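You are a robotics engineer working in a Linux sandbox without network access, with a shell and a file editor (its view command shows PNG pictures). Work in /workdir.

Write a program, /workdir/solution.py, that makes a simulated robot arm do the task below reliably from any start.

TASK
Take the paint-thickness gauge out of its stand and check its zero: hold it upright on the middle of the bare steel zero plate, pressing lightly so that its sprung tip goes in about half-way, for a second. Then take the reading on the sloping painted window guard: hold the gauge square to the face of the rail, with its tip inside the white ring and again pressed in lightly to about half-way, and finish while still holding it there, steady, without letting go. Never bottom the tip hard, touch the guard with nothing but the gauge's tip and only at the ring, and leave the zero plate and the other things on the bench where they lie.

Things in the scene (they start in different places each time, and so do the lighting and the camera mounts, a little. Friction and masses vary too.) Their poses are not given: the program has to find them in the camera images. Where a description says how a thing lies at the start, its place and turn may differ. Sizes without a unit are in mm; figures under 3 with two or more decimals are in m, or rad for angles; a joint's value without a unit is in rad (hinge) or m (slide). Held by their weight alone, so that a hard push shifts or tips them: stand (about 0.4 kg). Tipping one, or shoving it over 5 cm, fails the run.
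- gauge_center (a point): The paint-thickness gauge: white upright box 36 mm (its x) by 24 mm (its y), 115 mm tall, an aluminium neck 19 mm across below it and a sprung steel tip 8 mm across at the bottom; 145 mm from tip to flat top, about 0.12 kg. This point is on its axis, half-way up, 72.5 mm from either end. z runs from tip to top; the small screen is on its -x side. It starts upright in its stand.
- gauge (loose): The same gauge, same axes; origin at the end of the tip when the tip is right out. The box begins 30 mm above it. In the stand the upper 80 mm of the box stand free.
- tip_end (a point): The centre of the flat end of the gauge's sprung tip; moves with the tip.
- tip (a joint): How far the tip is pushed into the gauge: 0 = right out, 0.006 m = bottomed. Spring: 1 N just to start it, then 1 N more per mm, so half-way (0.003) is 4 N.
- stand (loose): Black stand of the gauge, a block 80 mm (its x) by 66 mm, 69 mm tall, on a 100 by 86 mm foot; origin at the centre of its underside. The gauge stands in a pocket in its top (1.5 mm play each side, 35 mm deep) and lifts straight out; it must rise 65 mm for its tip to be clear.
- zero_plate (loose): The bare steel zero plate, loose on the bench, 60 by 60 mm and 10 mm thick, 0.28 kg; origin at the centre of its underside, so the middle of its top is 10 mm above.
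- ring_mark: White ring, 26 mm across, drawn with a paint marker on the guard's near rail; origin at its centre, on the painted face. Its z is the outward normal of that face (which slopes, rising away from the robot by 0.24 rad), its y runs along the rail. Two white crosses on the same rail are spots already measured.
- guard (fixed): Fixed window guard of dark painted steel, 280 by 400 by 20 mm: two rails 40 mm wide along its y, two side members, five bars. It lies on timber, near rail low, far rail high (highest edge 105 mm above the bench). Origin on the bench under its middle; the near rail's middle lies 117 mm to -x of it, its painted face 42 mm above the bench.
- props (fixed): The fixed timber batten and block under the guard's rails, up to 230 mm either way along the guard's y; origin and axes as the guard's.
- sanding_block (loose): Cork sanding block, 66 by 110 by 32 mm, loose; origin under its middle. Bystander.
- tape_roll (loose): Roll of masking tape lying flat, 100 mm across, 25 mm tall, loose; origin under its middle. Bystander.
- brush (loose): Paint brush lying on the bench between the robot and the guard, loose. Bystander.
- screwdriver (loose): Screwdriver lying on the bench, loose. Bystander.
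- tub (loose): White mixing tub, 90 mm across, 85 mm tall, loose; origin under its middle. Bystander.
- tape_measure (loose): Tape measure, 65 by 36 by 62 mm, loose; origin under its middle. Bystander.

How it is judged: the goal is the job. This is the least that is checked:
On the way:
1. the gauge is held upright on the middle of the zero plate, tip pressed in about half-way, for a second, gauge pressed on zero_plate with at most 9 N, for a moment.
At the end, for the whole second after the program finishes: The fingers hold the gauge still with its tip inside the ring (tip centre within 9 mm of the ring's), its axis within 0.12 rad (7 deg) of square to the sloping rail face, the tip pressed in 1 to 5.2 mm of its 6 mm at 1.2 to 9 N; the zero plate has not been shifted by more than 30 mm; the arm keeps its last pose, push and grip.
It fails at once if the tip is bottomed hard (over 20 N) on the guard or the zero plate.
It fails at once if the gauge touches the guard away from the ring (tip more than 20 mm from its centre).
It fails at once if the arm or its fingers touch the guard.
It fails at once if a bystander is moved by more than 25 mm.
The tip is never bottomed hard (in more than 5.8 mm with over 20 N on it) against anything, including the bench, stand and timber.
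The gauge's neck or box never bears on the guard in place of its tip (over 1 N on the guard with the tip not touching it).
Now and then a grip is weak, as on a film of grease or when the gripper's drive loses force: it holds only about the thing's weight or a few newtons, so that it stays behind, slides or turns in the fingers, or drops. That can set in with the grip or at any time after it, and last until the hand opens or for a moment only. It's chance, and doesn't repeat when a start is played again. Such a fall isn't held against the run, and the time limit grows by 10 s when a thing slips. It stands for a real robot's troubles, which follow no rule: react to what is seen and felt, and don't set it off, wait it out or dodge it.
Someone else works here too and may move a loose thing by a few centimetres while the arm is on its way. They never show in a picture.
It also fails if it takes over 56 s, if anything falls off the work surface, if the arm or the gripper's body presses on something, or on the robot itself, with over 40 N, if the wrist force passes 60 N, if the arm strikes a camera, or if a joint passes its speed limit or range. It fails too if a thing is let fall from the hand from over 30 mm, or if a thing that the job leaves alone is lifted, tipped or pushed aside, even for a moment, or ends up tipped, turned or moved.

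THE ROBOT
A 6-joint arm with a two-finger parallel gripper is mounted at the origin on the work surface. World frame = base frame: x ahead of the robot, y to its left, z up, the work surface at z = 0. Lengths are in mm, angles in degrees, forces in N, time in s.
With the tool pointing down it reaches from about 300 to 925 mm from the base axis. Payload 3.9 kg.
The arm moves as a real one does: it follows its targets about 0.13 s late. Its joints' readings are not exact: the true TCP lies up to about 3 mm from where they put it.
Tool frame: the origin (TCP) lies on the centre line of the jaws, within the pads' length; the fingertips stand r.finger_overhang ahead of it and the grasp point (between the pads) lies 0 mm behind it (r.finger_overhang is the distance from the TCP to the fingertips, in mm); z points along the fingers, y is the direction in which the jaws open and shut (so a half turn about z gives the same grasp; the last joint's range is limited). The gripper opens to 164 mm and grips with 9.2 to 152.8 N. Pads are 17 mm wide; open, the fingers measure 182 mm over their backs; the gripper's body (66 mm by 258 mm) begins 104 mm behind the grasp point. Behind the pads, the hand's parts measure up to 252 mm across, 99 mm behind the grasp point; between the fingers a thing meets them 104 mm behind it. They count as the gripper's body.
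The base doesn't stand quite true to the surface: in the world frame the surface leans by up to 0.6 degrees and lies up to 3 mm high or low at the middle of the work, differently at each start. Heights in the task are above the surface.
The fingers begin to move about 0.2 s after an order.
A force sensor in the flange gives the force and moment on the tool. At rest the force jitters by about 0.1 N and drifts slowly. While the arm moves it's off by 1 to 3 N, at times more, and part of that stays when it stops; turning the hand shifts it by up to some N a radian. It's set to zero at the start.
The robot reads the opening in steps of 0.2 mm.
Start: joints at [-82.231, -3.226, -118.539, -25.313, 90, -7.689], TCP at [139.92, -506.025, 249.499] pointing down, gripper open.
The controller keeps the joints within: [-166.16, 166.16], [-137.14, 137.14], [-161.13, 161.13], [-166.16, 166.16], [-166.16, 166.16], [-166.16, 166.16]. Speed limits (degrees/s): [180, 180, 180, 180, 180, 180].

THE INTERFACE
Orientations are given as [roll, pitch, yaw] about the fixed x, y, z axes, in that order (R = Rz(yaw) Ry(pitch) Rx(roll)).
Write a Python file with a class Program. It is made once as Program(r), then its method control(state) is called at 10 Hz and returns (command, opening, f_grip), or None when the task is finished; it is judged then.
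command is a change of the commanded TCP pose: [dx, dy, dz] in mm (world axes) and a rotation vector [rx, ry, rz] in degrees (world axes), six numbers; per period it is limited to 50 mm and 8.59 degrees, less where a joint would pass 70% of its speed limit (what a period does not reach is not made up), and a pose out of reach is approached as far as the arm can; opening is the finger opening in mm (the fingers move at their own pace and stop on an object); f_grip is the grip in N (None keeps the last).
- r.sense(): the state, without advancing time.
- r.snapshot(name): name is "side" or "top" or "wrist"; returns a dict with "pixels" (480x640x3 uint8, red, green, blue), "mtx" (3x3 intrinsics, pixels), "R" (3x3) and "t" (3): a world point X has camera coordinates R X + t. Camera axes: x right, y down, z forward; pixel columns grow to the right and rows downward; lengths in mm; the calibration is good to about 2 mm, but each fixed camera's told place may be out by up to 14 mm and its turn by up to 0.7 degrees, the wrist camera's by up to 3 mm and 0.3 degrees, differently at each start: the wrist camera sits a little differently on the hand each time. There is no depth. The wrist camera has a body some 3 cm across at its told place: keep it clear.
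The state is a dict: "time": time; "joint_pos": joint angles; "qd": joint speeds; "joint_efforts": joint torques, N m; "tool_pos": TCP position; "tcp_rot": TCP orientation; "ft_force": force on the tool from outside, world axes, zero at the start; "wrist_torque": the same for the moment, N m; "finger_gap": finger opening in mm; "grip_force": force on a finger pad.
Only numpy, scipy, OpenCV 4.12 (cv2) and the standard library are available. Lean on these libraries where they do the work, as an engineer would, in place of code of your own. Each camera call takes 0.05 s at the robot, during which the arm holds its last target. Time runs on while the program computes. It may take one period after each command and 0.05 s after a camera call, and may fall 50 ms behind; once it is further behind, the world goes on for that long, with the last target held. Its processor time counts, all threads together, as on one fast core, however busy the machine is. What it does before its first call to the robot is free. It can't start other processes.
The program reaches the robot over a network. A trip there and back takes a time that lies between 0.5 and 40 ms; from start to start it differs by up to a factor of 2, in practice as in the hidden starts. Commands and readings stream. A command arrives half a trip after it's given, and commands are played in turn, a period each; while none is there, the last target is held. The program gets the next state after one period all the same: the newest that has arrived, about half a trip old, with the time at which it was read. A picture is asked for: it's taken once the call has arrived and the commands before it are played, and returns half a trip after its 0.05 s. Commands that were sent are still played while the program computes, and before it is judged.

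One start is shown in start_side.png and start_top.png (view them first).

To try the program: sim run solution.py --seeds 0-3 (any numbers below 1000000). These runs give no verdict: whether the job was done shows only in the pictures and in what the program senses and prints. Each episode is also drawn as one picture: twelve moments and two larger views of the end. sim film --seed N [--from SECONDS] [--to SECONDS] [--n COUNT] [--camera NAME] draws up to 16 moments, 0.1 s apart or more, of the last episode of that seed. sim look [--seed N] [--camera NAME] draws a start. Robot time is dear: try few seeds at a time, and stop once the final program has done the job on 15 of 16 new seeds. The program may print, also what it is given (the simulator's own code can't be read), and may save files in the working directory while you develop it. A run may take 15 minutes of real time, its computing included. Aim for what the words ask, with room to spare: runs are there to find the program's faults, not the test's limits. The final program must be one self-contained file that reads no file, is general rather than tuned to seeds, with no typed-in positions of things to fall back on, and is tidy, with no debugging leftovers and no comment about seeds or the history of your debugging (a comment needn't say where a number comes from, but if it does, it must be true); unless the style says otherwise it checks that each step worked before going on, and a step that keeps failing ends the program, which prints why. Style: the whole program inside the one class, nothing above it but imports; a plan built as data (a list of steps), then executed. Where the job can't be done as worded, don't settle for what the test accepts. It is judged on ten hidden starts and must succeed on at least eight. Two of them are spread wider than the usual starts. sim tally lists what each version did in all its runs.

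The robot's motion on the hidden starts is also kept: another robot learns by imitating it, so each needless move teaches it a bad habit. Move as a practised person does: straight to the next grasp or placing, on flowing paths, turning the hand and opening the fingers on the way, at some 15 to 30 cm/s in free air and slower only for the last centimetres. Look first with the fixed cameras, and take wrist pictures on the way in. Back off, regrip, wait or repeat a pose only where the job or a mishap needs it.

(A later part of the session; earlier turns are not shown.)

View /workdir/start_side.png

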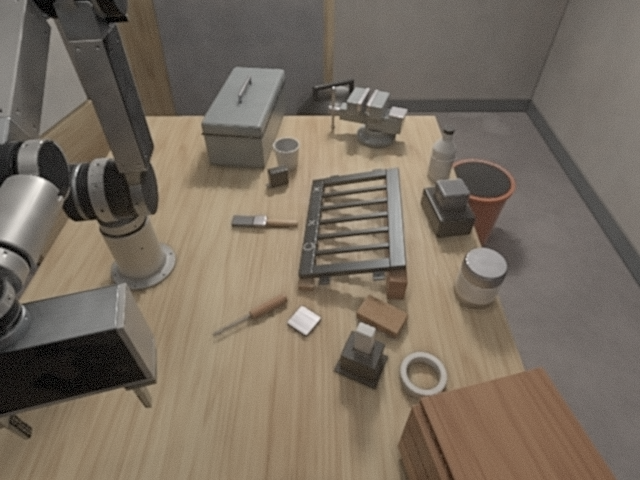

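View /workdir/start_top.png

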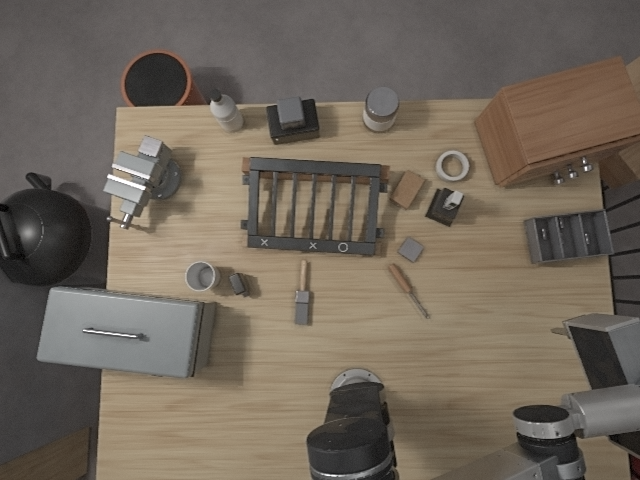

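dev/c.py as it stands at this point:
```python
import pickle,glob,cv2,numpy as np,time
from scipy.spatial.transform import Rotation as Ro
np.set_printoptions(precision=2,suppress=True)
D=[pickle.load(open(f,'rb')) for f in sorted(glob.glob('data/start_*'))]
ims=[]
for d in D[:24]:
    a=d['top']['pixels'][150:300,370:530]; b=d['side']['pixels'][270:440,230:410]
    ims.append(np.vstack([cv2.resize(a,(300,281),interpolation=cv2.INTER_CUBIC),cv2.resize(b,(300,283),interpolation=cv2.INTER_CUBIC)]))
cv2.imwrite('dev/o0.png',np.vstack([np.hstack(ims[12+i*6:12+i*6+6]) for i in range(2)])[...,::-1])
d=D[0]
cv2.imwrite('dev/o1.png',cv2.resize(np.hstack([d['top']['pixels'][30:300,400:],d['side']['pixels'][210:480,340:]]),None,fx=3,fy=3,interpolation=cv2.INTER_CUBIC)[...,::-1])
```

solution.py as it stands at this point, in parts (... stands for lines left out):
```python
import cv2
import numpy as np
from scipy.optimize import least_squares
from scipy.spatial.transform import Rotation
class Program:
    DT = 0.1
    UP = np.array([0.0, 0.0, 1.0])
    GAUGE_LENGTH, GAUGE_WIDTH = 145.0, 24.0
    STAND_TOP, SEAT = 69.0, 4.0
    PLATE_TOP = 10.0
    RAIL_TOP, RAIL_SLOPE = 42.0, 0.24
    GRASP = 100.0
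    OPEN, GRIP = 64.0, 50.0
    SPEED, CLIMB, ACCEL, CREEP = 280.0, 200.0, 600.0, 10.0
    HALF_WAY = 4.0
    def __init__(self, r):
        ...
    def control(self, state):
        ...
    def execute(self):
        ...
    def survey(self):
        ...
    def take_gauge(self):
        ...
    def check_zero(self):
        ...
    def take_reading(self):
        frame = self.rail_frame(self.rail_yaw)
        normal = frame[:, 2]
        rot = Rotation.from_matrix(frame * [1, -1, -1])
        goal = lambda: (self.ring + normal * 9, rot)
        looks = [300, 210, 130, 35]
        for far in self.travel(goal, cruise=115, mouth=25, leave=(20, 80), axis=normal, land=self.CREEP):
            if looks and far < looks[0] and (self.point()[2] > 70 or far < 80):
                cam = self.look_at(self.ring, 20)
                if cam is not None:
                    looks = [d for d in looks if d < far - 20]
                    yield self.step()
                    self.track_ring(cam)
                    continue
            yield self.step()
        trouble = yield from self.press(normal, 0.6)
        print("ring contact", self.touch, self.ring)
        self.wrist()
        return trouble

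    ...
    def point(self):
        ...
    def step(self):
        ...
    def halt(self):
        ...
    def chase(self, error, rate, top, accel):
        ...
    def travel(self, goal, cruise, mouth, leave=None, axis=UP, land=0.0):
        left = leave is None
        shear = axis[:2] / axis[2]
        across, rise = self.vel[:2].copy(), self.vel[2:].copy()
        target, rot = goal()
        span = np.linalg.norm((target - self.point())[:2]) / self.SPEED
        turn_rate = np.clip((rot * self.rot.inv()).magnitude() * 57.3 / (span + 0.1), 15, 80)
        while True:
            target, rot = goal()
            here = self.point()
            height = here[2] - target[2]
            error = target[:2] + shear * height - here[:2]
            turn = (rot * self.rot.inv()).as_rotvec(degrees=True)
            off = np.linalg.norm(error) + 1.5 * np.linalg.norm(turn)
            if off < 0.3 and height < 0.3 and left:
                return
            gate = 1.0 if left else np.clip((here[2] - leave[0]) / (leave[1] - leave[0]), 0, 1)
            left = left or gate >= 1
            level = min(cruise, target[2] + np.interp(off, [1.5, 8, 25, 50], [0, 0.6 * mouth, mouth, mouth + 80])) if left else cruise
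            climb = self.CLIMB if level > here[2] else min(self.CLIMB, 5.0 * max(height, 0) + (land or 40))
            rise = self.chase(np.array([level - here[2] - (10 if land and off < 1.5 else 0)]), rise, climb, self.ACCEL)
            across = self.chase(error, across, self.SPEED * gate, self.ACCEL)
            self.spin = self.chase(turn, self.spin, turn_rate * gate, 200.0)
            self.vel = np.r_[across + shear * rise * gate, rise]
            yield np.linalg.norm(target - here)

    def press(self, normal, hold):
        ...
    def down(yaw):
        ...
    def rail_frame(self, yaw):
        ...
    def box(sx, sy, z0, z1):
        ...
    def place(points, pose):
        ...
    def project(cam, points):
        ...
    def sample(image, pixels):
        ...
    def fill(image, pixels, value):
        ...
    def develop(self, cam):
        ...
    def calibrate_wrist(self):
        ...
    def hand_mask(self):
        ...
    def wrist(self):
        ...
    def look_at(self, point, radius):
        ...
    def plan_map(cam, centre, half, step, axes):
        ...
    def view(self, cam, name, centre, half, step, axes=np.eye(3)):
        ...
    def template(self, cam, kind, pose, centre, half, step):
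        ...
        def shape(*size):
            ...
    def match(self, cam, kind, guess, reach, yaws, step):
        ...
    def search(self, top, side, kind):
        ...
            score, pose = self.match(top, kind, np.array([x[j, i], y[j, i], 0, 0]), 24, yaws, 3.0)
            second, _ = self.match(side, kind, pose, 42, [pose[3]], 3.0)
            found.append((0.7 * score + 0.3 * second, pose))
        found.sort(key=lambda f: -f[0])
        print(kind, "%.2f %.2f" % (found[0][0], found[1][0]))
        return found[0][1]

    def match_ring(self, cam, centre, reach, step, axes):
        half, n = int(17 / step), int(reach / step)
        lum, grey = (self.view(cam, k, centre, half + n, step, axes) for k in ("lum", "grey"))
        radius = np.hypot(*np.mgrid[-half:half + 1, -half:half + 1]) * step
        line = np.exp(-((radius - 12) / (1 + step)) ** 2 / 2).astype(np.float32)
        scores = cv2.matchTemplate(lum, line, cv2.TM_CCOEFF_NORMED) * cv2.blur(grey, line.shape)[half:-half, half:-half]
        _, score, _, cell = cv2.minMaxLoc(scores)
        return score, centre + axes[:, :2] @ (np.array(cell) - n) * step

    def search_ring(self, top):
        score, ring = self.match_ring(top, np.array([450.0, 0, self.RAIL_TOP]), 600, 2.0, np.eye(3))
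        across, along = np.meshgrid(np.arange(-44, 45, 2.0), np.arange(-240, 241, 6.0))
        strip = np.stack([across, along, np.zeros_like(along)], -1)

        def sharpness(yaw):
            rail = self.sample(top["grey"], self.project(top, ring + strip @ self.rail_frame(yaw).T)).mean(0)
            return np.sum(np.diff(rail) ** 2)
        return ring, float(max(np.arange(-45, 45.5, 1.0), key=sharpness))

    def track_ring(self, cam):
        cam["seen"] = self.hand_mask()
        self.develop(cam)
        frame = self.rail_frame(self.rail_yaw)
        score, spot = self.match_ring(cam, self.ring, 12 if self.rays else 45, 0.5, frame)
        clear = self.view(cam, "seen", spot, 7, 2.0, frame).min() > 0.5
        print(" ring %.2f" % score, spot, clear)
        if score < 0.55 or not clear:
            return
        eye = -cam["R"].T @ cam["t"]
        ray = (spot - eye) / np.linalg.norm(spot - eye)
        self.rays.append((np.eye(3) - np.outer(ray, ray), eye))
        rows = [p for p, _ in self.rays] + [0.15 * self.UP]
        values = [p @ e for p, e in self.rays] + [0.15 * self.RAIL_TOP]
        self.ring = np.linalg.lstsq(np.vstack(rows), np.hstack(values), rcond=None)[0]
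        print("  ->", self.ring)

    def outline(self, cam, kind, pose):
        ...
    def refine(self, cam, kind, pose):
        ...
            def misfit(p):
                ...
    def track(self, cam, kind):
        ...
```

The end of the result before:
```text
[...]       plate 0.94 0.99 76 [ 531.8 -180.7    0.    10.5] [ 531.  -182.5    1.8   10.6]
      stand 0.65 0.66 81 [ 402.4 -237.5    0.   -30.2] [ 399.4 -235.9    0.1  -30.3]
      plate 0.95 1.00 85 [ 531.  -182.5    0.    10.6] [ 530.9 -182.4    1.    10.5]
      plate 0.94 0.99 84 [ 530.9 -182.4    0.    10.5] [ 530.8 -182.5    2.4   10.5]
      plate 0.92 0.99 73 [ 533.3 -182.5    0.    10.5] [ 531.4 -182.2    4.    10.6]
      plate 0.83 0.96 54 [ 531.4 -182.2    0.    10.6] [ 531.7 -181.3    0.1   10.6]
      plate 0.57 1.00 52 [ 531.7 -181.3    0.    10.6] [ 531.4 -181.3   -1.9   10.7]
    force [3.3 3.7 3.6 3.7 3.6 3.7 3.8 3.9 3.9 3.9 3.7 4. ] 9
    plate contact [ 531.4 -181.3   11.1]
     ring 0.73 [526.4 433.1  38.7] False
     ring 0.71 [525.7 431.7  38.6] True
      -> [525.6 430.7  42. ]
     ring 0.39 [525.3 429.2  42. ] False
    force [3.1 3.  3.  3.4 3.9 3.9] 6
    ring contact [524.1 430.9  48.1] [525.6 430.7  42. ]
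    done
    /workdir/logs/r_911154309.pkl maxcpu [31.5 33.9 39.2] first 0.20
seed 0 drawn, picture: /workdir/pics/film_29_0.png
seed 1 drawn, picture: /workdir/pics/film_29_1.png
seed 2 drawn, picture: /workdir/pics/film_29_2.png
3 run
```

```bash
cd /workdir; cat > dev/show.py <<'E'
import pickle,glob,numpy as np,cv2,sys
np.set_printoptions(precision=1,suppress=True,linewidth=200)
log,pics=pickle.load(open(sys.argv[1],'rb'))
for st,p,c,t in log: print('%.2f'%st['time'],st['tool_pos'],st['tcp_rot'],None if c is None else c[0][:3]*10,st['ft_force'],'%.1f %.1f'%(st['finger_gap'],st['grip_force']))
E
python3 dev/show.py logs/r_907617743.pkl; python3 - <<'E'
import pickle,glob,numpy as np,cv2
rows=[]
for f in sorted(glob.glob('/workdir/logs/r_*')):
    log,pics=pickle.load(open(f,'rb'))
    ims=[cv2.resize(p[2]['pixels'][170:320,245:375],None,fx=2.8,fy=2.8,interpolation=cv2.INTER_CUBIC) for p in pics[3:]]
    rows.append(np.hstack([ims[i] for i in (4,6,8,-3,-1)]))
cv2.imwrite('/workdir/dev/o0.png',np.vstack(rows)[...,::-1])
E
```

View /workdir/dev/o0.png

View /workdir/pics/film_29_1.png

```text
0.00 [ 139.9 -505.9  249.4] [-180.     0.   -74.5] [ 47.2  37.  -60. ] [0. 0. 0.] 164.1 0.0
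0.42 [ 140.3 -506.   249.4] [180.   -0.  -74.4] [  94.4   74.1 -120. ] [-1.2 -0.9  1.1] 164.1 0.0
0.52 [ 144.  -503.8  245.8] [180.   -0.2 -72.8] [ 141.6  111.1 -135.1] [-1.5 -0.9  1.3] 164.1 0.0
0.62 [ 152.1 -497.4  235.9] [180.   -0.2 -69.5] [188.8 148.1 -96.1] [-2.6 -0.7  0.5] 156.0 0.0
0.72 [ 164.9 -487.3  223.5] [180.   -0.1 -65.1] [220.3 172.8 -58.5] [-3.3 -1.  -0.9] 141.9 0.0
0.82 [ 182.2 -473.7  212.7] [180.   -0.  -60.4] [220.3 172.8 -24. ] [-4.4 -0.7 -0.5] 127.2 0.0
0.92 [ 202.8 -457.5  205.3] [-180.     0.   -55.6] [220.3 172.8  -0. ] [-3.4 -0.7 -1.9] 112.2 0.0
1.02 [ 224.6 -440.6  201.8] [-180.     0.   -50.8] [220.3 172.8   0. ] [-3.3 -0.2 -1. ] 97.2 0.0
1.12 [ 246.6 -423.4  200.7] [180.   -0.  -45.9] [220.3 172.8   0. ] [-5.2  0.3 -0.4] 82.5 0.0
1.22 [ 268.7 -406.2  200.5] [180.   -0.  -41.1] [220.3 172.8   0. ] [-4.3 -0.3 -1. ] 68.4 0.0
1.32 [ 290.7 -389.1  200.6] [180.   -0.  -36.3] [220.3 172.8   0. ] [-6.8 -0.7 -0.9] 64.4 0.0
1.42 [ 312.6 -371.5  200.5] [180.   -0.  -31.4] [220.3 172.8   0. ] [-6.8 -1.3 -0.4] 64.0 0.0
1.52 [ 334.2 -353.6  200.1] [-180.     0.   -26.6] [220.3 172.8   0. ] [-6.9 -0.9 -0.3] 64.0 0.0
1.62 [ 356.1 -336.4  200.1] [180.   -0.  -21.8] [220.3 172.8   0. ] [-7.7 -1.8  0.5] 64.0 0.0
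1.72 [ 378.1 -319.2  200.2] [180.   -0.  -16.9] [220.3 172.8   0. ] [-7.4 -1.4 -0.5] 64.0 0.0
1.88 [ 405.6 -297.2  200.1] [-180.    -0.   -10.9] [213.6 181.1   0. ] [-9.9 -4.2 -0.3] 64.0 0.0
1.98 [ 423.3 -283.3  200.2] [-180.   -0.   -7.] [190.7 161.7   0. ] [-9.4 -5.  -0.1] 64.0 0.0
2.08 [ 443.6 -266.7  200.2] [-180.    -0.    -2.4] [159.9 135.6   0. ] [-9.1 -4.3 -0.3] 64.0 0.0
2.24 [ 468.2 -245.7  200.2] [-180.    -0.     3.6] [126.1 107.1   0. ] [-10.4  -6.    0. ] 64.0 0.0
2.34 [ 481.2 -235.1  200.4] [180.   -0.1   6.5] [ 96.   81.5 -60. ] [-9.2 -5.  -0.5] 64.0 0.0
2.44 [ 494.  -224.3  199.8] [180.   -0.1   9.1] [  66.5   56.4 -120. ] [-9.4 -4.8  0.2] 64.0 0.0
2.54 [ 504.5 -215.5  195.1] [180.   -0.1  10.8] [  38.2   32.4 -175.2] [-10.2  -5.6   1.4] 64.0 0.0
2.64 [ 513.1 -209.5  185.7] [179.9  -0.2  11.5] [  11.8   10.1 -196.8] [-8.7 -5.7  1.7] 64.0 0.0
2.80 [ 518.8 -204.2  165.9] [180.   -0.1  11.7] [  -5.7  -12.8 -154.9] [-9.2 -6.   1.1] 64.0 0.0
2.90 [ 520.5 -203.5  151.3] [179.9  -0.1  11.7] [   0.     0.  -118.8] [-8.8 -6.1  0.5] 64.0 0.0
3.06 [ 520.  -203.2  131.2] [180.   -0.1  11.6] [ -2.6  -0.6 -80.3] [-9.1 -5.8  0.5] 64.0 0.0
3.16 [ 520.3 -203.4  121.8] [180.   -0.1  11.6] [  0.    0.  -43.7] [-9.8 -6.1 -0.6] 64.0 0.0
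3.26 [ 520.  -203.2  113.1] [180.   -0.1  11.6] [  0.    0.  -10.2] [-9.4 -5.4 -0.4] 64.0 0.0
3.36 [ 519.5 -203.2  107.4] [-180.    -0.    11.5] [0. 0. 0.] [-10.1  -6.4  -0.9] 64.0 0.0
3.46 [ 519.4 -203.3  105.2] [180.   -0.   11.5] [0. 0. 0.] [-10.2  -5.6   0.1] 56.0 0.0
3.56 [ 519.3 -203.5  104.6] [180.   -0.1  11.4] [0. 0. 0.] [-10.2  -5.7   0.3] 41.9 0.0
3.66 [ 519.2 -203.6  104.5] [180.   -0.1  11.4] [0. 0. 0.] [-10.   -5.9   0. ] 26.9 0.0
3.76 [ 519.1 -203.7  104.4] [180.   -0.1  11.4] [ 0.  0. 60.] [-10.   -5.3   0.7] 23.7 50.0
3.92 [ 518.9 -203.6  104.5] [180.   -0.   11.4] [  0.   0. 120.] [-9.4 -5.9 -1.8] 23.7 50.0
4.02 [ 517.5 -203.   107.7] [-179.9    0.2   11.4] [  0.   0. 180.] [-9.7 -5.2 -3.6] 23.7 50.0
4.12 [ 517.8 -203.2  118.2] [-179.9    0.1   11.4] [  0.   0. 187.] [-9.2 -6.7 -2.9] 23.7 50.0
4.22 [ 518.1 -203.4  133.9] [-179.9    0.1   11.4] [  0.    0.  147.2] [-9.  -6.4 -1.6] 23.7 50.0
4.32 [ 518.5 -203.5  151.6] [-180.     0.1   11.4] [-48.7 -35.1 107.9] [-9.9 -5.6 -1.2] 23.7 50.0
4.47 [ 518.2 -204.1  171.5] [180.   -0.   11.3] [-97.3 -70.2  69.8] [-8.5 -4.7 -2. ] 23.7 50.0
4.58 [ 514.  -206.6  180.1] [-180.     0.    10.3] [-146.  -105.3   34. ] [-8.5 -4.6 -2. ] 23.7 50.0
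4.67 [ 506.5 -213.2  188.7] [180.  -0.   8.] [-194.6 -140.4    4.1] [-7.9 -4.8 -0.5] 23.7 50.0
4.78 [ 493.8 -223.1  193.9] [179.9  -0.1   4.9] [-214.7 -154.9   -0. ] [-8.5 -4.9 -0.2] 23.7 50.0
4.94 [ 470.9 -239.3  195.6] [179.9  -0.1   0.8] [-181.9 -131.2    0. ] [-6.7 -2.7 -0.8] 23.7 50.0
5.04 [ 454.6 -250.9  195.5] [180.   -0.1  -1.8] [-149.3 -107.7    0. ] [-8.4 -4.4 -1.6] 23.7 50.0
5.14 [ 436.8 -263.7  195.5] [180.   -0.   -4.9] [-117.   -84.4  -60. ] [-10.2  -4.7  -3.1] 23.7 50.0
5.24 [ 420.9 -274.8  194.7] [180.   -0.   -7.8] [ -85.2  -61.5 -120. ] [-8.8 -4.2 -0.4] 23.7 50.0
5.40 [ 405.1 -286.   188.9] [180.   -0.  -10.2] [ -54.4  -39.2 -166.2] [-8.4 -2.3 -0.4] 23.7 50.0
5.50 [ 398.5 -291.4  180.3] [179.9  -0.1 -10.8] [ -25.6  -18.4 -155.6] [-8.9 -3.5  0.2] 23.7 50.0
5.60 [ 392.5 -295.6  165.9] [179.9  -0.1 -11. ] [  -2.3   -1.6 -153.1] [-9.1 -3.2 -0.5] 23.7 50.0
5.77 [ 387.8 -298.3  146. ] [180.   -0.  -11.1] [ -2.3  -0.  -93.1] [-8.5 -3.1  0.1] 23.7 50.0
5.87 [ 387.5 -298.9  134.8] [179.9  -0.1 -11.1] [  0.    0.  -33.1] [-7.9 -3.6 -0.9] 23.7 50.0
5.97 [ 386.9 -298.7  124.6] [180.   -0.  -11.1] [  0.    0.  -14.5] [-8.  -3.2 -1.4] 23.7 50.0
6.07 [ 386.8 -298.7  119.2] [180.   -0.  -11.1] [  0.   0. -10.] [-8.2 -2.5 -1.4] 23.7 50.0
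6.17 [ 386.9 -298.8  116.7] [180.  -0. -11.] [  0.   0. -10.] [-8.5 -2.8 -1. ] 23.7 50.0
6.27 [ 386.9 -298.9  115.3] [180.  -0. -11.] [  0.   0. -10.] [-8.3 -3.5 -1.3] 23.7 50.0
6.37 [ 386.9 -298.9  114.2] [180.  -0. -11.] [  0.   0. -10.] [-8.2 -3.  -0.9] 23.7 50.0
6.47 [ 386.9 -298.8  113. ] [180.  -0. -11.] [  0.   0. -10.] [-8.6 -2.9 -0.6] 23.7 50.0
6.57 [ 386.9 -298.8  112. ] [180.  -0. -11.] [  0.   0. -10.] [-8.6 -3.3 -1.2] 23.7 50.0
6.67 [ 386.9 -298.8  111. ] [180.  -0. -11.] [  0.   0. -10.] [-8.2 -3.  -0.9] 23.7 50.0
6.77 [ 386.9 -298.7  109.9] [180.  -0. -11.] [  0.   0. -10.] [-8.5 -3.  -1.1] 23.7 50.0
6.87 [ 387.  -298.8  109. ] [180.  -0. -11.] [ 0.   0.  -7.4] [-8.9 -2.4  0.7] 23.7 50.0
6.97 [ 387.1 -298.9  108.1] [180.   -0.1 -11. ] [0. 0. 0.] [-9.1 -2.7  1.7] 23.7 50.0
7.07 [ 387.1 -298.8  107.4] [180.   -0.1 -11. ] [0. 0. 0.] [-8.9 -2.7  2.3] 23.7 50.0
7.17 [ 387.1 -298.9  107.1] [180.   -0.1 -11. ] [0. 0. 0.] [-8.8 -2.5  2.8] 23.7 50.0
7.27 [ 387.1 -298.9  107.1] [180.   -0.1 -11. ] [0. 0. 0.] [-9.1 -2.6  2.6] 23.7 50.0
7.37 [ 387.  -298.8  107. ] [180.  -0. -11.] [0. 0. 0.] [-8.8 -2.7  2.6] 23.7 50.0
7.47 [ 387.  -298.9  107. ] [180.  -0. -11.] [0. 0. 0.] [-8.5 -3.3  2.8] 23.7 50.0
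7.57 [ 387.  -298.8  106.9] [180.  -0. -11.] [0. 0. 0.] [-8.4 -3.2  2.9] 23.7 50.0
7.67 [ 387.  -298.9  107. ] [180.  -0. -11.] [0. 0. 0.] [-8.3 -3.1  2.4] 23.7 50.0
7.77 [ 386.9 -298.8  106.9] [180.  -0. -11.] [0. 0. 0.] [-8.2 -3.3  2.8] 23.7 50.0
7.87 [ 387.  -298.8  107. ] [180.  -0. -11.] [0. 0. 0.] [-8.3 -3.4  2.7] 23.7 50.0
7.97 [ 387.  -298.8  106.9] [180.  -0. -11.] [0. 0. 0.] [-8.3 -3.4  2.7] 23.7 50.0
8.07 [ 387.  -298.8  106.9] [180.  -0. -11.] [0. 0. 0.] [-8.2 -3.5  2.9] 23.7 50.0
8.17 [ 387.  -298.8  106.9] [180.  -0. -11.] [0. 0. 0.] [-8.2 -3.4  2.8] 23.7 50.0
8.27 [ 387.  -298.8  106.9] [180.  -0. -11.] [ 0.  0. 60.] [-8.2 -3.2  2.8] 23.7 50.0
8.37 [ 386.7 -298.4  107. ] [-180.    0.  -11.] [  0.   0. 120.] [-7.5 -4.2  1.8] 23.7 50.0
8.47 [ 385.8 -297.4  110.4] [-179.8    0.2  -11. ] [  2.   21.8 180. ] [-8.5 -3.2 -2.9] 23.7 50.0
8.57 [ 385.8 -297.1  120.3] [-179.8    0.2  -11. ] [ -0.9  82.8 199.9] [-8.  -3.6 -3.4] 23.7 50.0
8.67 [ 386.1 -295.2  136.1] [-179.8    0.   -10.9] [ -3.3 143.9 181.3] [-8.3 -4.8 -3.2] 23.7 50.0
8.77 [ 386.3 -288.7  155. ] [-179.9   -0.5  -10.9] [  5.  202.9 140.8] [-7.1 -4.9 -1.8] 23.7 50.0
8.87 [ 386.8 -276.8  174. ] [-180.    -1.5  -10.9] [ 33.2 258.1 101. ] [-8.5 -4.9 -1.7] 23.7 50.0
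8.97 [ 388.  -258.8  189.9] [180.   -2.8 -10.9] [ 48.  273.4  62.4] [-9.1 -5.9  0. ] 23.7 50.0
9.07 [ 390.6 -235.1  201.2] [180.   -4.3 -11. ] [ 56.5 271.8  26.4] [-9.1 -5.  -0.6] 23.7 50.0
9.17 [ 394.5 -208.5  208.3] [180.   -5.7 -10.9] [ 63.2 270.5  -1.9] [-8.4 -3.7 -1.6] 23.7 50.0
9.27 [ 399.8 -181.5  212. ] [180.   -7.2 -10.9] [ 63.8 270.4  -4.5] [-7.7 -3.3 -1.2] 23.7 50.0
9.37 [ 405.8 -154.5  212.9] [180.   -8.7 -10.9] [ 63.9 270.3  -5.2] [-8.3 -3.4 -2.4] 23.7 50.0
9.47 [ 412.2 -127.2  212.6] [-180.   -10.2  -10.9] [ 67.8 269.6  -5. ] [-7.6 -4.  -2.5] 23.7 50.0
9.62 [419.8 -93.3 212. ] [-179.9  -12.   -10.9] [ 85.5 266.1  -0.9] [-7.8 -5.2 -2.8] 23.7 50.0
9.72 [425.7 -71.7 212.2] [-180.   -13.   -10.9] [ 89.1 265.4   0. ] [-8.9 -4.3 -3.5] 23.7 50.0
9.82 [433.  -46.3 211.8] [-179.9  -13.5  -10.9] [ 81.7 243.3   0. ] [-7.9 -3.5 -3.1] 23.7 50.0
9.99 [442.7 -12.8 210.7] [-179.9  -13.5  -10.9] [ 68.8 205.    0. ] [-9.6 -4.4 -3.7] 23.7 50.0
10.09 [449.1   6.2 210.8] [-179.9  -13.5  -10.9] [ 56.  166.9   0. ] [-7.7 -3.4 -2.6] 23.7 50.0
10.19 [455.9  26.3 210.8] [-179.9  -13.5  -10.9] [ 57.8 126.5 -60. ] [-8.1 -1.9 -2.7] 23.7 50.0
10.29 [461.9  43.9 210.3] [-179.9  -13.6  -10.9] [  59.8   86.7 -120. ] [-7.9 -2.6 -1.8] 23.7 50.0
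10.39 [468.   57.8 205.9] [-179.9  -13.6  -10.9] [  51.2   50.3 -134. ] [-8.  -2.  -2.3] 23.7 50.0
10.49 [474.4  67.8 196.9] [-179.9  -13.7  -10.9] [  39.9   17.5 -132.8] [-7.7 -3.  -2. ] 23.7 50.0
10.65 [481.   75.7 181.3] [-179.9  -13.6  -10.9] [  26.    -4.7 -107.9] [-7.9 -3.3 -1.4] 23.7 50.0
10.75 [484.6  77.4 171.2] [-179.9  -13.7  -10.9] [ 13.   -2.5 -53.9] [-8.3 -3.2 -2.2] 23.7 50.0
10.85 [487.1  77.8 160.6] [-179.9  -13.7  -10.9] [  6.5  -1.3 -27. ] [-8.1 -3.2 -4. ] 23.7 50.0
10.95 [488.6  77.8 153.5] [-179.9  -13.6  -10.9] [  3.2  -0.6 -13.5] [-7.4 -3.3 -3.9] 23.7 50.0
11.05 [489.7  77.8 149.8] [-180.   -13.7  -10.9] [ 2.3 -0.5 -9.7] [-7.5 -3.1 -3.1] 23.7 50.0
11.15 [490.4  77.6 148. ] [-180.   -13.7  -10.9] [ 2.3 -0.5 -9.7] [-8.4 -3.2 -3.4] 23.7 50.0
11.25 [490.8  77.3 146.9] [-180.   -13.8  -10.9] [ 2.3 -0.5 -9.7] [-8.3 -3.2 -3. ] 23.7 50.0
11.35 [491.1  77.1 145.9] [-180.   -13.8  -11. ] [ 2.3 -0.5 -9.7] [-8.6 -3.  -3. ] 23.7 50.0
11.45 [491.4  76.8 144.8] [-180.   -13.8  -11. ] [ 2.3 -0.5 -9.7] [-8.3 -3.  -3.1] 23.7 50.0
11.55 [491.6  76.7 143.8] [-180.   -13.8  -11. ] [ 2.3 -0.5 -9.7] [-7.8 -2.6 -2.7] 23.7 50.0
11.65 [491.9  76.6 142.9] [-180.   -13.8  -11. ] [ 1.2 -0.2 -4.9] [-8.5 -2.7 -1.2] 23.7 50.0
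11.75 [492.2  76.6 142. ] [-180.   -13.8  -11. ] [0. 0. 0.] [-8.5 -3.4 -0.7] 23.7 50.0
11.85 [492.4  76.5 141.5] [-180.   -13.8  -11. ] [0. 0. 0.] [-8.9 -3.1 -0.3] 23.7 50.0
11.95 [492.4  76.5 141.3] [-180.   -13.8  -11. ] [0. 0. 0.] [-8.4 -2.9 -0.4] 23.7 50.0
12.05 [492.4  76.5 141.2] [-180.   -13.8  -11. ] [0. 0. 0.] [-8.7 -2.9 -0.2] 23.7 50.0
12.15 [492.4  76.5 141.2] [-180.   -13.8  -11. ] [0. 0. 0.] [-8.3 -2.8 -0.1] 23.7 50.0
12.25 [492.4  76.5 141.2] [-180.   -13.8  -11. ] [ 2.2 -0.4 -9. ] [-8.2 -2.7 -0. ] 23.7 50.0
12.35 [492.4  76.5 141. ] [180.  -13.8 -11. ] [0. 0. 0.] [-8.3 -2.7  0.2] 23.7 50.0
12.45 [492.5  76.5 140.5] [-180.   -13.8  -11. ] [0. 0. 0.] [-8.7 -2.8  0.6] 23.7 50.0
12.55 [492.6  76.4 140.3] [-180.   -13.8  -11. ] None [-8.4 -2.7  1. ] 23.7 50.0
```

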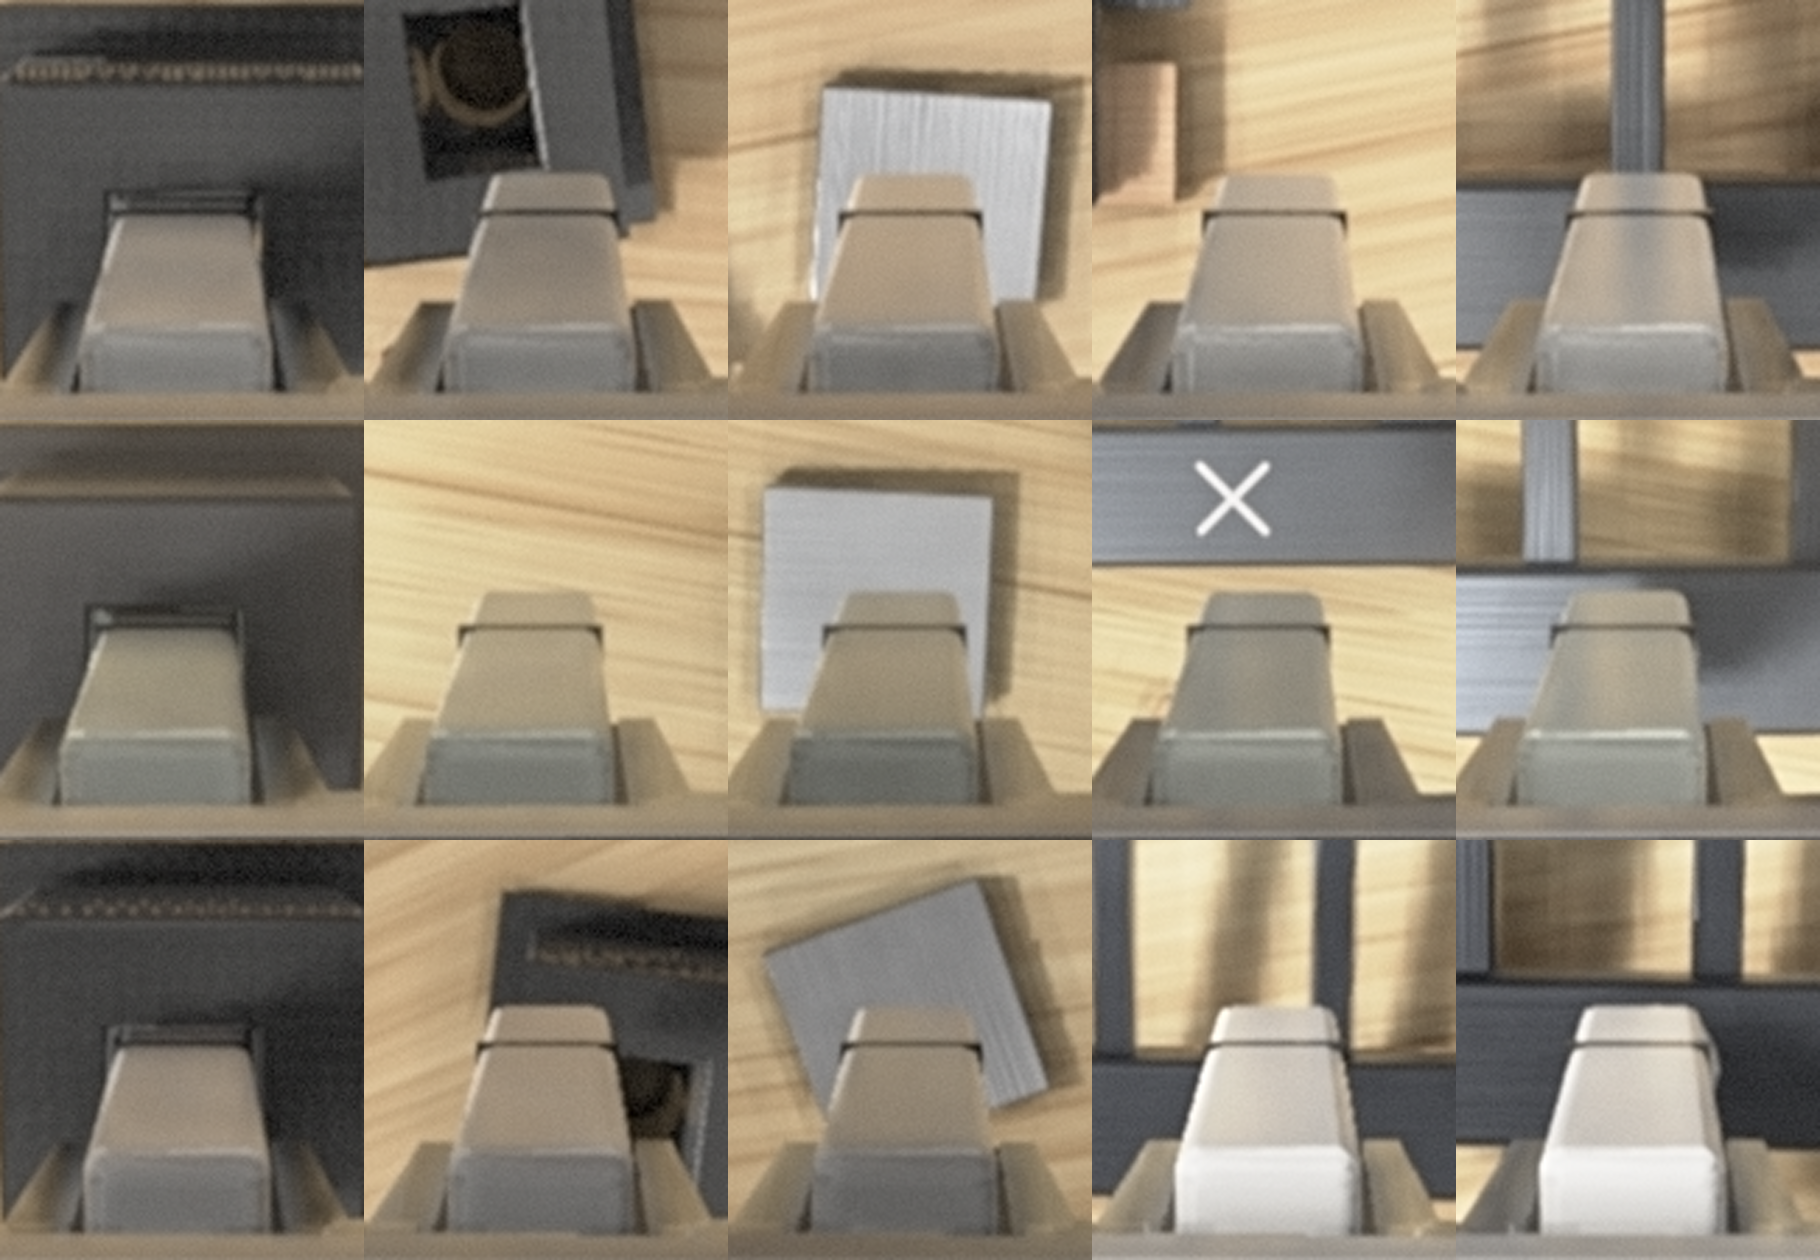

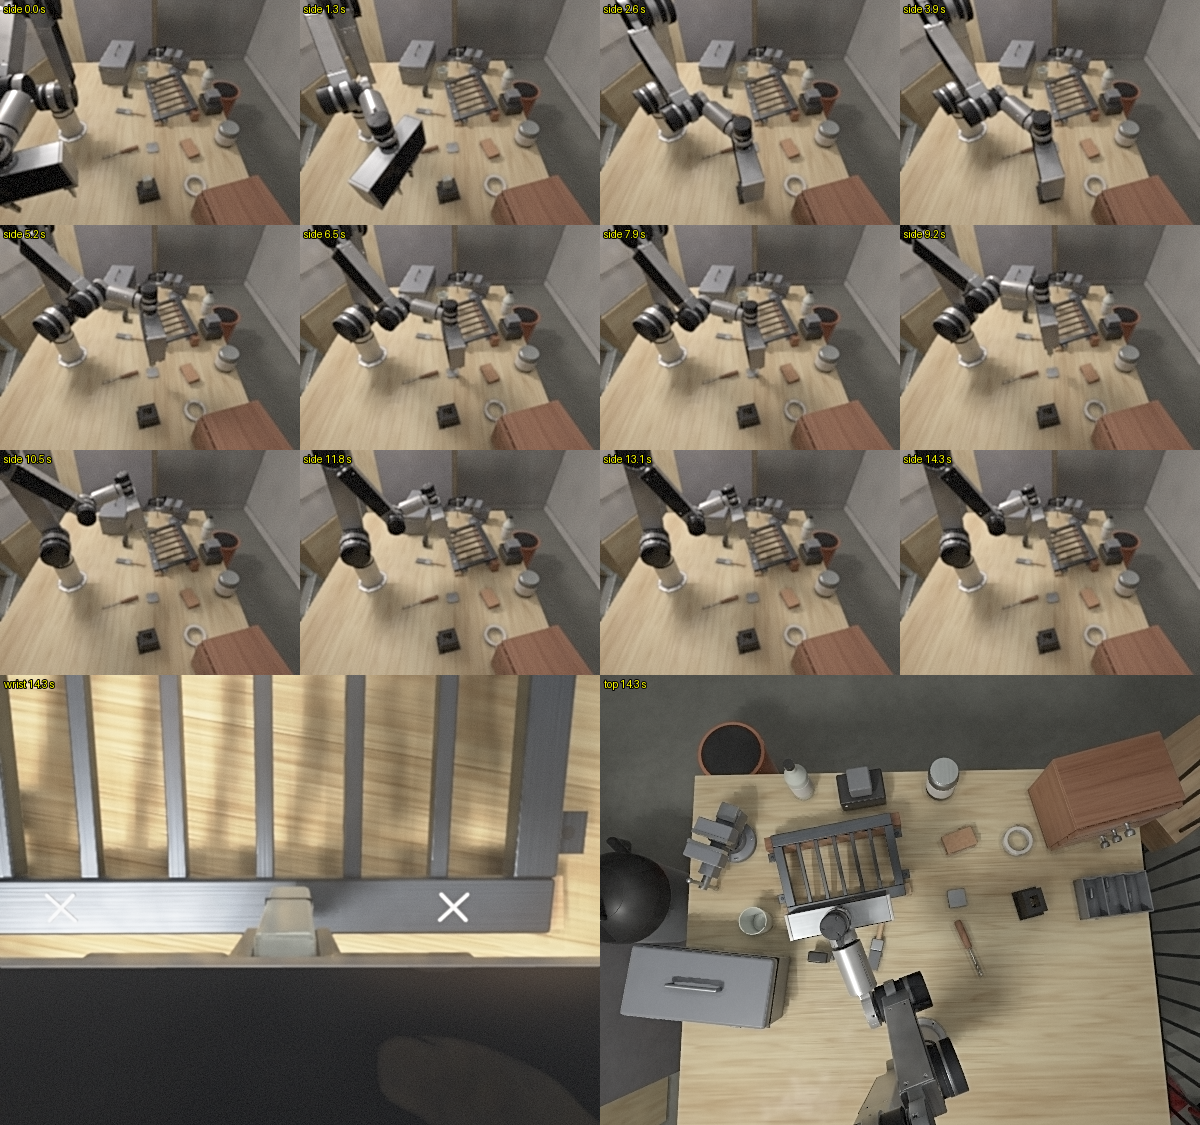

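```bash
cd /workdir; cat > dev/g.py <<'E'
import pickle,glob,numpy as np,cv2,sys
sys.path.insert(0,'.')
from solution import *
np.set_printoptions(precision=2,suppress=True,linewidth=200)
P=Program.__new__(Program);rows=[]
for f,ring,yaw in zip(sorted(glob.glob('logs/r_*')),([508,74,42],[481,225.5,42],[525.6,431,42]),(-11,10,-9)):
    log,pics=pickle.load(open(f,'rb'));row=[]
    for p in pics[-4:-1]:
        c=P.develop(p[2]);row.append(P.view(c,'pixels',np.array(ring,float),200,.2,P.rail_frame(yaw)))
        s,spot=P.match_ring(c,np.array(ring,float),10,.5,P.rail_frame(yaw))
        l=P.view(c,'lum',spot,40,.5,P.rail_frame(yaw));r=np.hypot(*np.mgrid[-40:41,-40:41])*.5
        print(round(s,2),np.array([l[abs(r-k)<.3].mean() for k in np.arange(9,17,.5)]))
    rows.append(np.hstack(row))
cv2.imwrite('dev/o0.png',np.vstack(rows)[...,::-1])
E
python3 dev/g.py
```

View /workdir/dev/o0.png

```text
0.27 [1.48 1.48 1.48 1.48 1.48 1.48 1.48 1.48 1.46 1.45 1.43 1.4  1.37 1.34 1.27 1.19]
0.56 [1.16 1.16 1.16 1.19 1.23 1.3  1.37 1.43 1.45 1.43 1.38 1.31 1.25 1.2  1.17 1.16]
0.55 [1.1  1.12 1.18 1.27 1.37 1.44 1.48 1.46 1.39 1.29 1.18 1.1  1.04 1.02 1.   1.  ]
0.42 [1.22 1.22 1.23 1.24 1.28 1.32 1.36 1.39 1.4  1.38 1.34 1.29 1.25 1.23 1.22 1.21]
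0.57 [1.12 1.12 1.13 1.14 1.18 1.24 1.31 1.36 1.38 1.35 1.3  1.23 1.17 1.14 1.13 1.12]
0.5 [0.96 0.97 1.01 1.08 1.15 1.23 1.28 1.28 1.25 1.18 1.09 1.03 0.97 0.95 0.94 0.93]
0.77 [0.82 0.83 0.88 1.   1.19 1.42 1.64 1.8  1.86 1.81 1.67 1.44 1.21 1.02 0.89 0.84]
0.75 [0.68 0.68 0.73 0.85 1.03 1.26 1.47 1.62 1.67 1.63 1.49 1.28 1.06 0.88 0.76 0.71]
0.39 [1.21 1.18 1.17 1.21 1.28 1.36 1.42 1.43 1.37 1.26 1.14 1.01 0.94 0.9  0.89 0.89]
```

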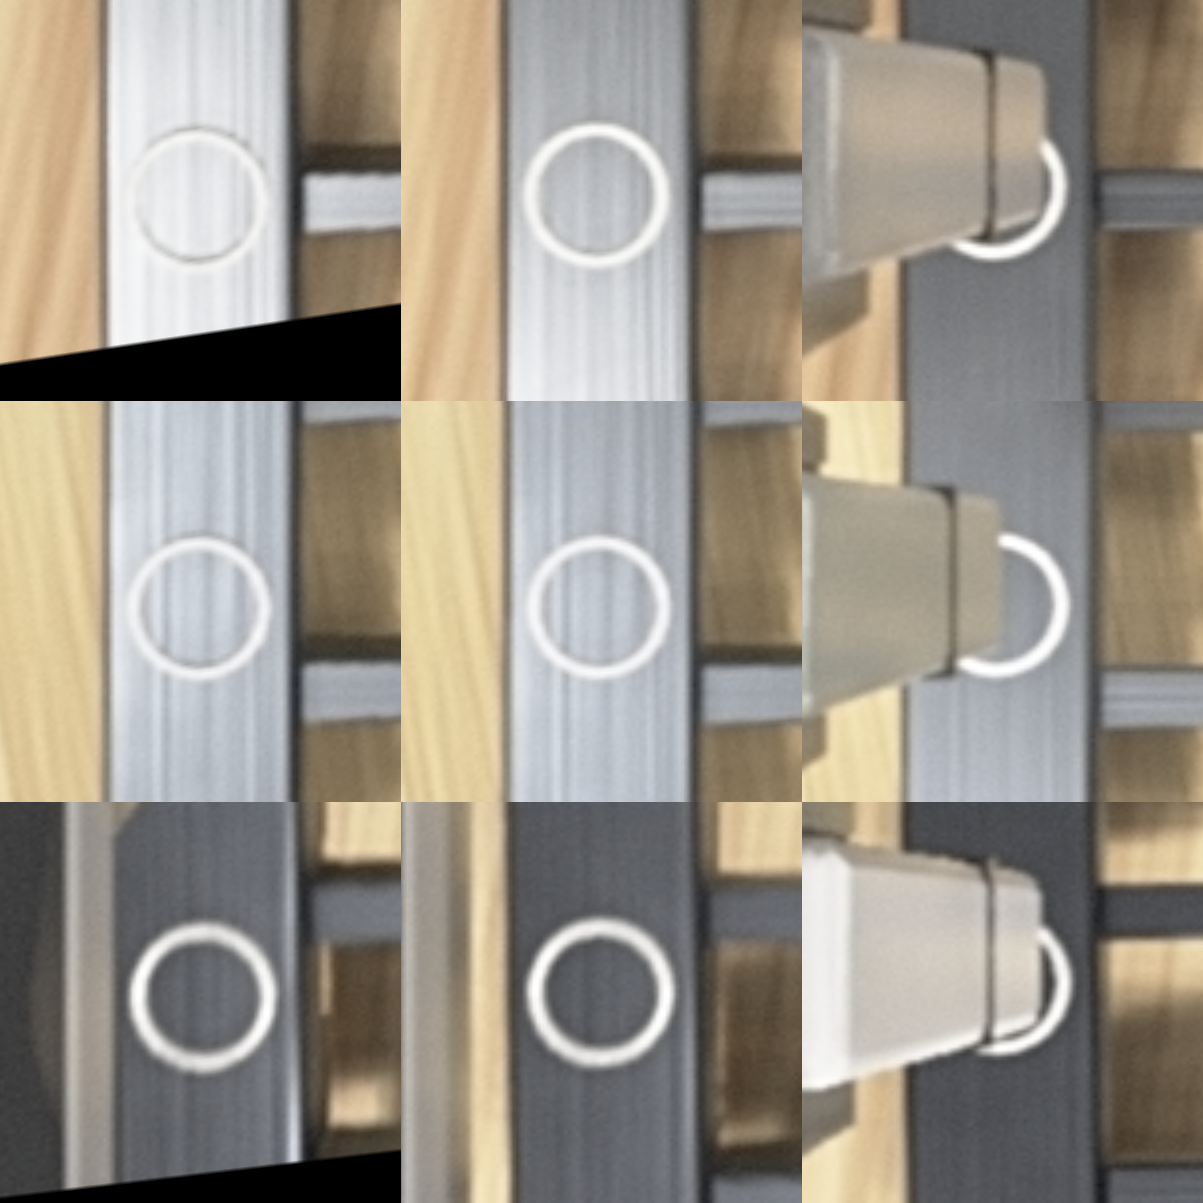

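```bash
cd /workdir; python3 - <<'E'
s=open('solution.py').read()
a=s.index("    def match_ring");b=s.index("    def search_ring")
s=s[:a]+'''    def match_ring(self, cam, centre, reach, step, axes, flank):
        half, n = int((14 + flank) / step), int(reach / step)
        lum, grey, seen = (self.view(cam, k, centre, half + n, step, axes) for k in ("lum", "grey", "seen"))
        votes, voters = 0.0, 0.0
        for angle in np.linspace(0, 2 * np.pi, 24, endpoint=False):
            def at(image, radius):
                corner = half + n + radius / step * np.array([np.cos(angle), np.sin(angle)])
                return cv2.getRectSubPix(image, (2 * n + 1,) * 2, tuple(corner))
            ridge = at(lum, 13) - np.maximum(at(lum, 13 - flank), at(lum, 13 + flank))
            visible = at(seen, 13)
            votes = votes + visible * ridge / (abs(ridge) + 0.1)
            voters = voters + visible
        scores = votes / np.maximum(voters, 12) * cv2.blur(grey, (half, half))[half:-half, half:-half] ** 0
        _, score, _, cell = cv2.minMaxLoc(cv2.GaussianBlur(scores, (0, 0), 0.7 / step))
        return score, centre + axes[:, :2] @ (np.array(cell) - n) * step

'''+s[b:]
s=s.replace("np.array([450.0, 0, self.RAIL_TOP]), 600, 2.0, np.eye(3))","np.array([450.0, 0, self.RAIL_TOP]), 600, 2.5, np.eye(3), 5.5)\n        print('ring %.2f' % score)")
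s=s.replace("12 if self.rays else 45, 0.5, frame)","12 if self.rays else 45, 0.5, frame, 3.0)")
s=s.replace('''        clear = self.view(cam, "seen", spot, 7, 2.0, frame).min() > 0.5
        print(" ring %.2f" % score, spot, clear)
        if score < 0.55 or not clear:''','''        print(" ring %.2f" % score, spot)
        if score < 0.25:''')
s=s.replace("looks = [300, 210, 130, 35]","looks = [280, 170, 95, 55]")
s=s.replace(''' * cv2.blur(grey, (half, half))[half:-half, half:-half] ** 0''','').replace('lum, grey, seen = (self.view(cam, k, centre, half + n, step, axes) for k in ("lum", "grey", "seen"))','lum, seen = (self.view(cam, k, centre, half + n, step, axes) for k in ("lum", "seen"))')
s=s.replace("rise, climb, self.ACCEL)","rise, climb, self.ACCEL if left else min(self.ACCEL, 200 + 4 * rise[0]))")
open('solution.py','w').write(s)
E
cat > dev/g.py <<'E'
import pickle,glob,numpy as np,cv2,sys,time
sys.path.insert(0,'.')
from solution import *
np.set_printoptions(precision=1,suppress=True,linewidth=200);cv2.setNumThreads(1)
P=Program.__new__(Program);rows=[]
for f in sorted(glob.glob('data/start_*')):
    d=pickle.load(open(f,'rb'));c=P.develop(d['top']);t=time.time();r,y=P.search_ring(c);t=time.time()-t
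    c['seen']=c['seen'].copy();c['lum']=c['lum'].copy();cv2.circle(c['lum'],tuple(P.project(c,r).astype(int)),6,.4,-1)
    print(r,y,'%.2f'%t,'second %.2f'%P.match_ring(c,np.array([450.,0,42]),600,2.5,np.eye(3),5.5)[0],'side %.2f %s'%P.match_ring(P.develop(d['side']),r,40,2,P.rail_frame(y),6))
for f,ring,yaw in zip(sorted(glob.glob('logs/r_*')),([508,74,42],[481,225.5,42],[525.6,431,42]),(-11,10,-9)):
    log,pics=pickle.load(open(f,'rb'));P.r=type('R',(),dict(finger_overhang=11,snapshot=lambda s,n:dict(pics[2][2]),sense=lambda s:pics[2][3]))();P.calibrate_wrist();print(P.mount_shift)
    for p in pics[-4:]:
        P.state=p[3];P.tip=np.array([0,0,100.]);c=dict(p[2]);c['t']=c['t']+P.mount_shift;c['seen']=P.hand_mask();P.develop(c);t=time.time()
        print('%.2f %s'%P.match_ring(c,np.array(ring,float),45,.5,P.rail_frame(yaw),3),'%.3f'%(time.time()-t))
E
python3 dev/g.py | paste - - 
```

```text
ring 0.52	[470.  242.5  42. ] 11.0 0.03 second 0.15 side 0.36 [482.6 208.3  43.4]
ring 0.65	[515.   72.5  42. ] -11.0 0.03 second 0.24 side 0.09 [500.5  79.4  38.2]
ring 0.62	[540.  432.5  42. ] -9.0 0.03 second 0.26 side 0.15 [538. 445.  41.]
ring 0.65	[460.  40.  42.] 2.0 0.04 second 0.13 side 0.67 [465.9  38.2  43.4]
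ring 0.65	[542.5 235.   42. ] -5.0 0.03 second 0.37 side 0.15 [536.2 251.6  40.1]
ring 0.65	[567.5 342.5  42. ] -11.0 0.03 second 0.21 side 0.22 [566.  344.8  41.5]
ring 0.64	[500.  332.5  42. ] -3.0 0.03 second 0.13 side 0.41 [512.5 347.9  44.9]
ring 0.62	[477.5 312.5  42. ] -6.0 0.03 second 0.40 side 0.47 [469.7 331.4  39.6]
ring 0.71	[430.  192.5  42. ] 6.0 0.03 second 0.14 side 0.60 [427.  184.1  41. ]
ring 0.44	[480. 375.  42.] 2.0 0.03 second 0.29 side 0.04 [505.4 371.9  48.2]
ring 0.63	[405.  137.5  42. ] -11.0 0.03 second 0.14 side 0.38 [421.4 140.4  45.8]
ring 0.51	[555. 200.  42.] -8.0 0.03 second 0.25 side 0.33 [549.6 231.1  39.6]
ring 0.68	[410.  232.5  42. ] -8.0 0.03 second 0.16 side 0.38 [392.7 234.9  37.7]
ring 0.39	[570.  352.5  42. ] -5.0 0.03 second 0.27 side 0.16 [549.1 358.3  36.8]
ring 0.74	[520.  187.5  42. ] 10.0 0.03 second 0.25 side 0.66 [518.1 164.8  40.6]
ring 0.70	[537.5 252.5  42. ] -10.0 0.03 second 0.18 side 0.56 [534.5 246.9  41.5]
ring 0.60	[415.  102.5  42. ] -3.0 0.04 second 0.28 side 0.46 [424.8 104.   44.4]
ring 0.69	[522.5  60.   42. ] -3.0 0.04 second 0.25 side 0.25 [527.7  47.7  43.4]
ring 0.57	[485. 200.  42.] 4.0 0.03 second 0.20 side 0.48 [479.7 219.7  41. ]
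ring 0.51	[475.  212.5  42. ] -9.0 0.04 second 0.28 side 0.33 [469.6 203.2  41. ]
ring 0.49	[495. -60.  42.] 0.0 0.03 second 0.12 side 0.71 [498.9 -58.   43. ]
ring 0.61	[530.  85.  42.] -10.0 0.03 second 0.18 side 0.63 [509.   66.4  37.7]
ring 0.63	[462.5  12.5  42. ] 3.0 0.03 second 0.12 side 0.54 [461.8  26.5  42. ]
ring 0.65	[552.5 155.   42. ] 6.0 0.03 second 0.29 side 0.55 [535.8 165.3  38.2]
[1.4 0.  0. ]	0.19 [507.5  76.6  41.8] 0.003
0.62 [507.1  74.7  41.8] 0.003	0.04 [506.   73.9  41.5] 0.003
0.02 [538.7  79.2  49.1] 0.003	[-1.2 -0.  -0. ]
0.52 [480.4 225.9  41.9] 0.003	0.60 [480.5 225.4  41.9] 0.003
0.61 [480.1 224.8  41.8] 0.003	0.08 [507.1 262.1  49.8] 0.003
[1.5 0.  0. ]	0.81 [526.2 431.4  42.1] 0.003
0.80 [525.5 430.5  42. ] 0.003	0.30 [524.7 428.6  41.9] 0.003
0.08 [536.  428.3  44.6] 0.003
```

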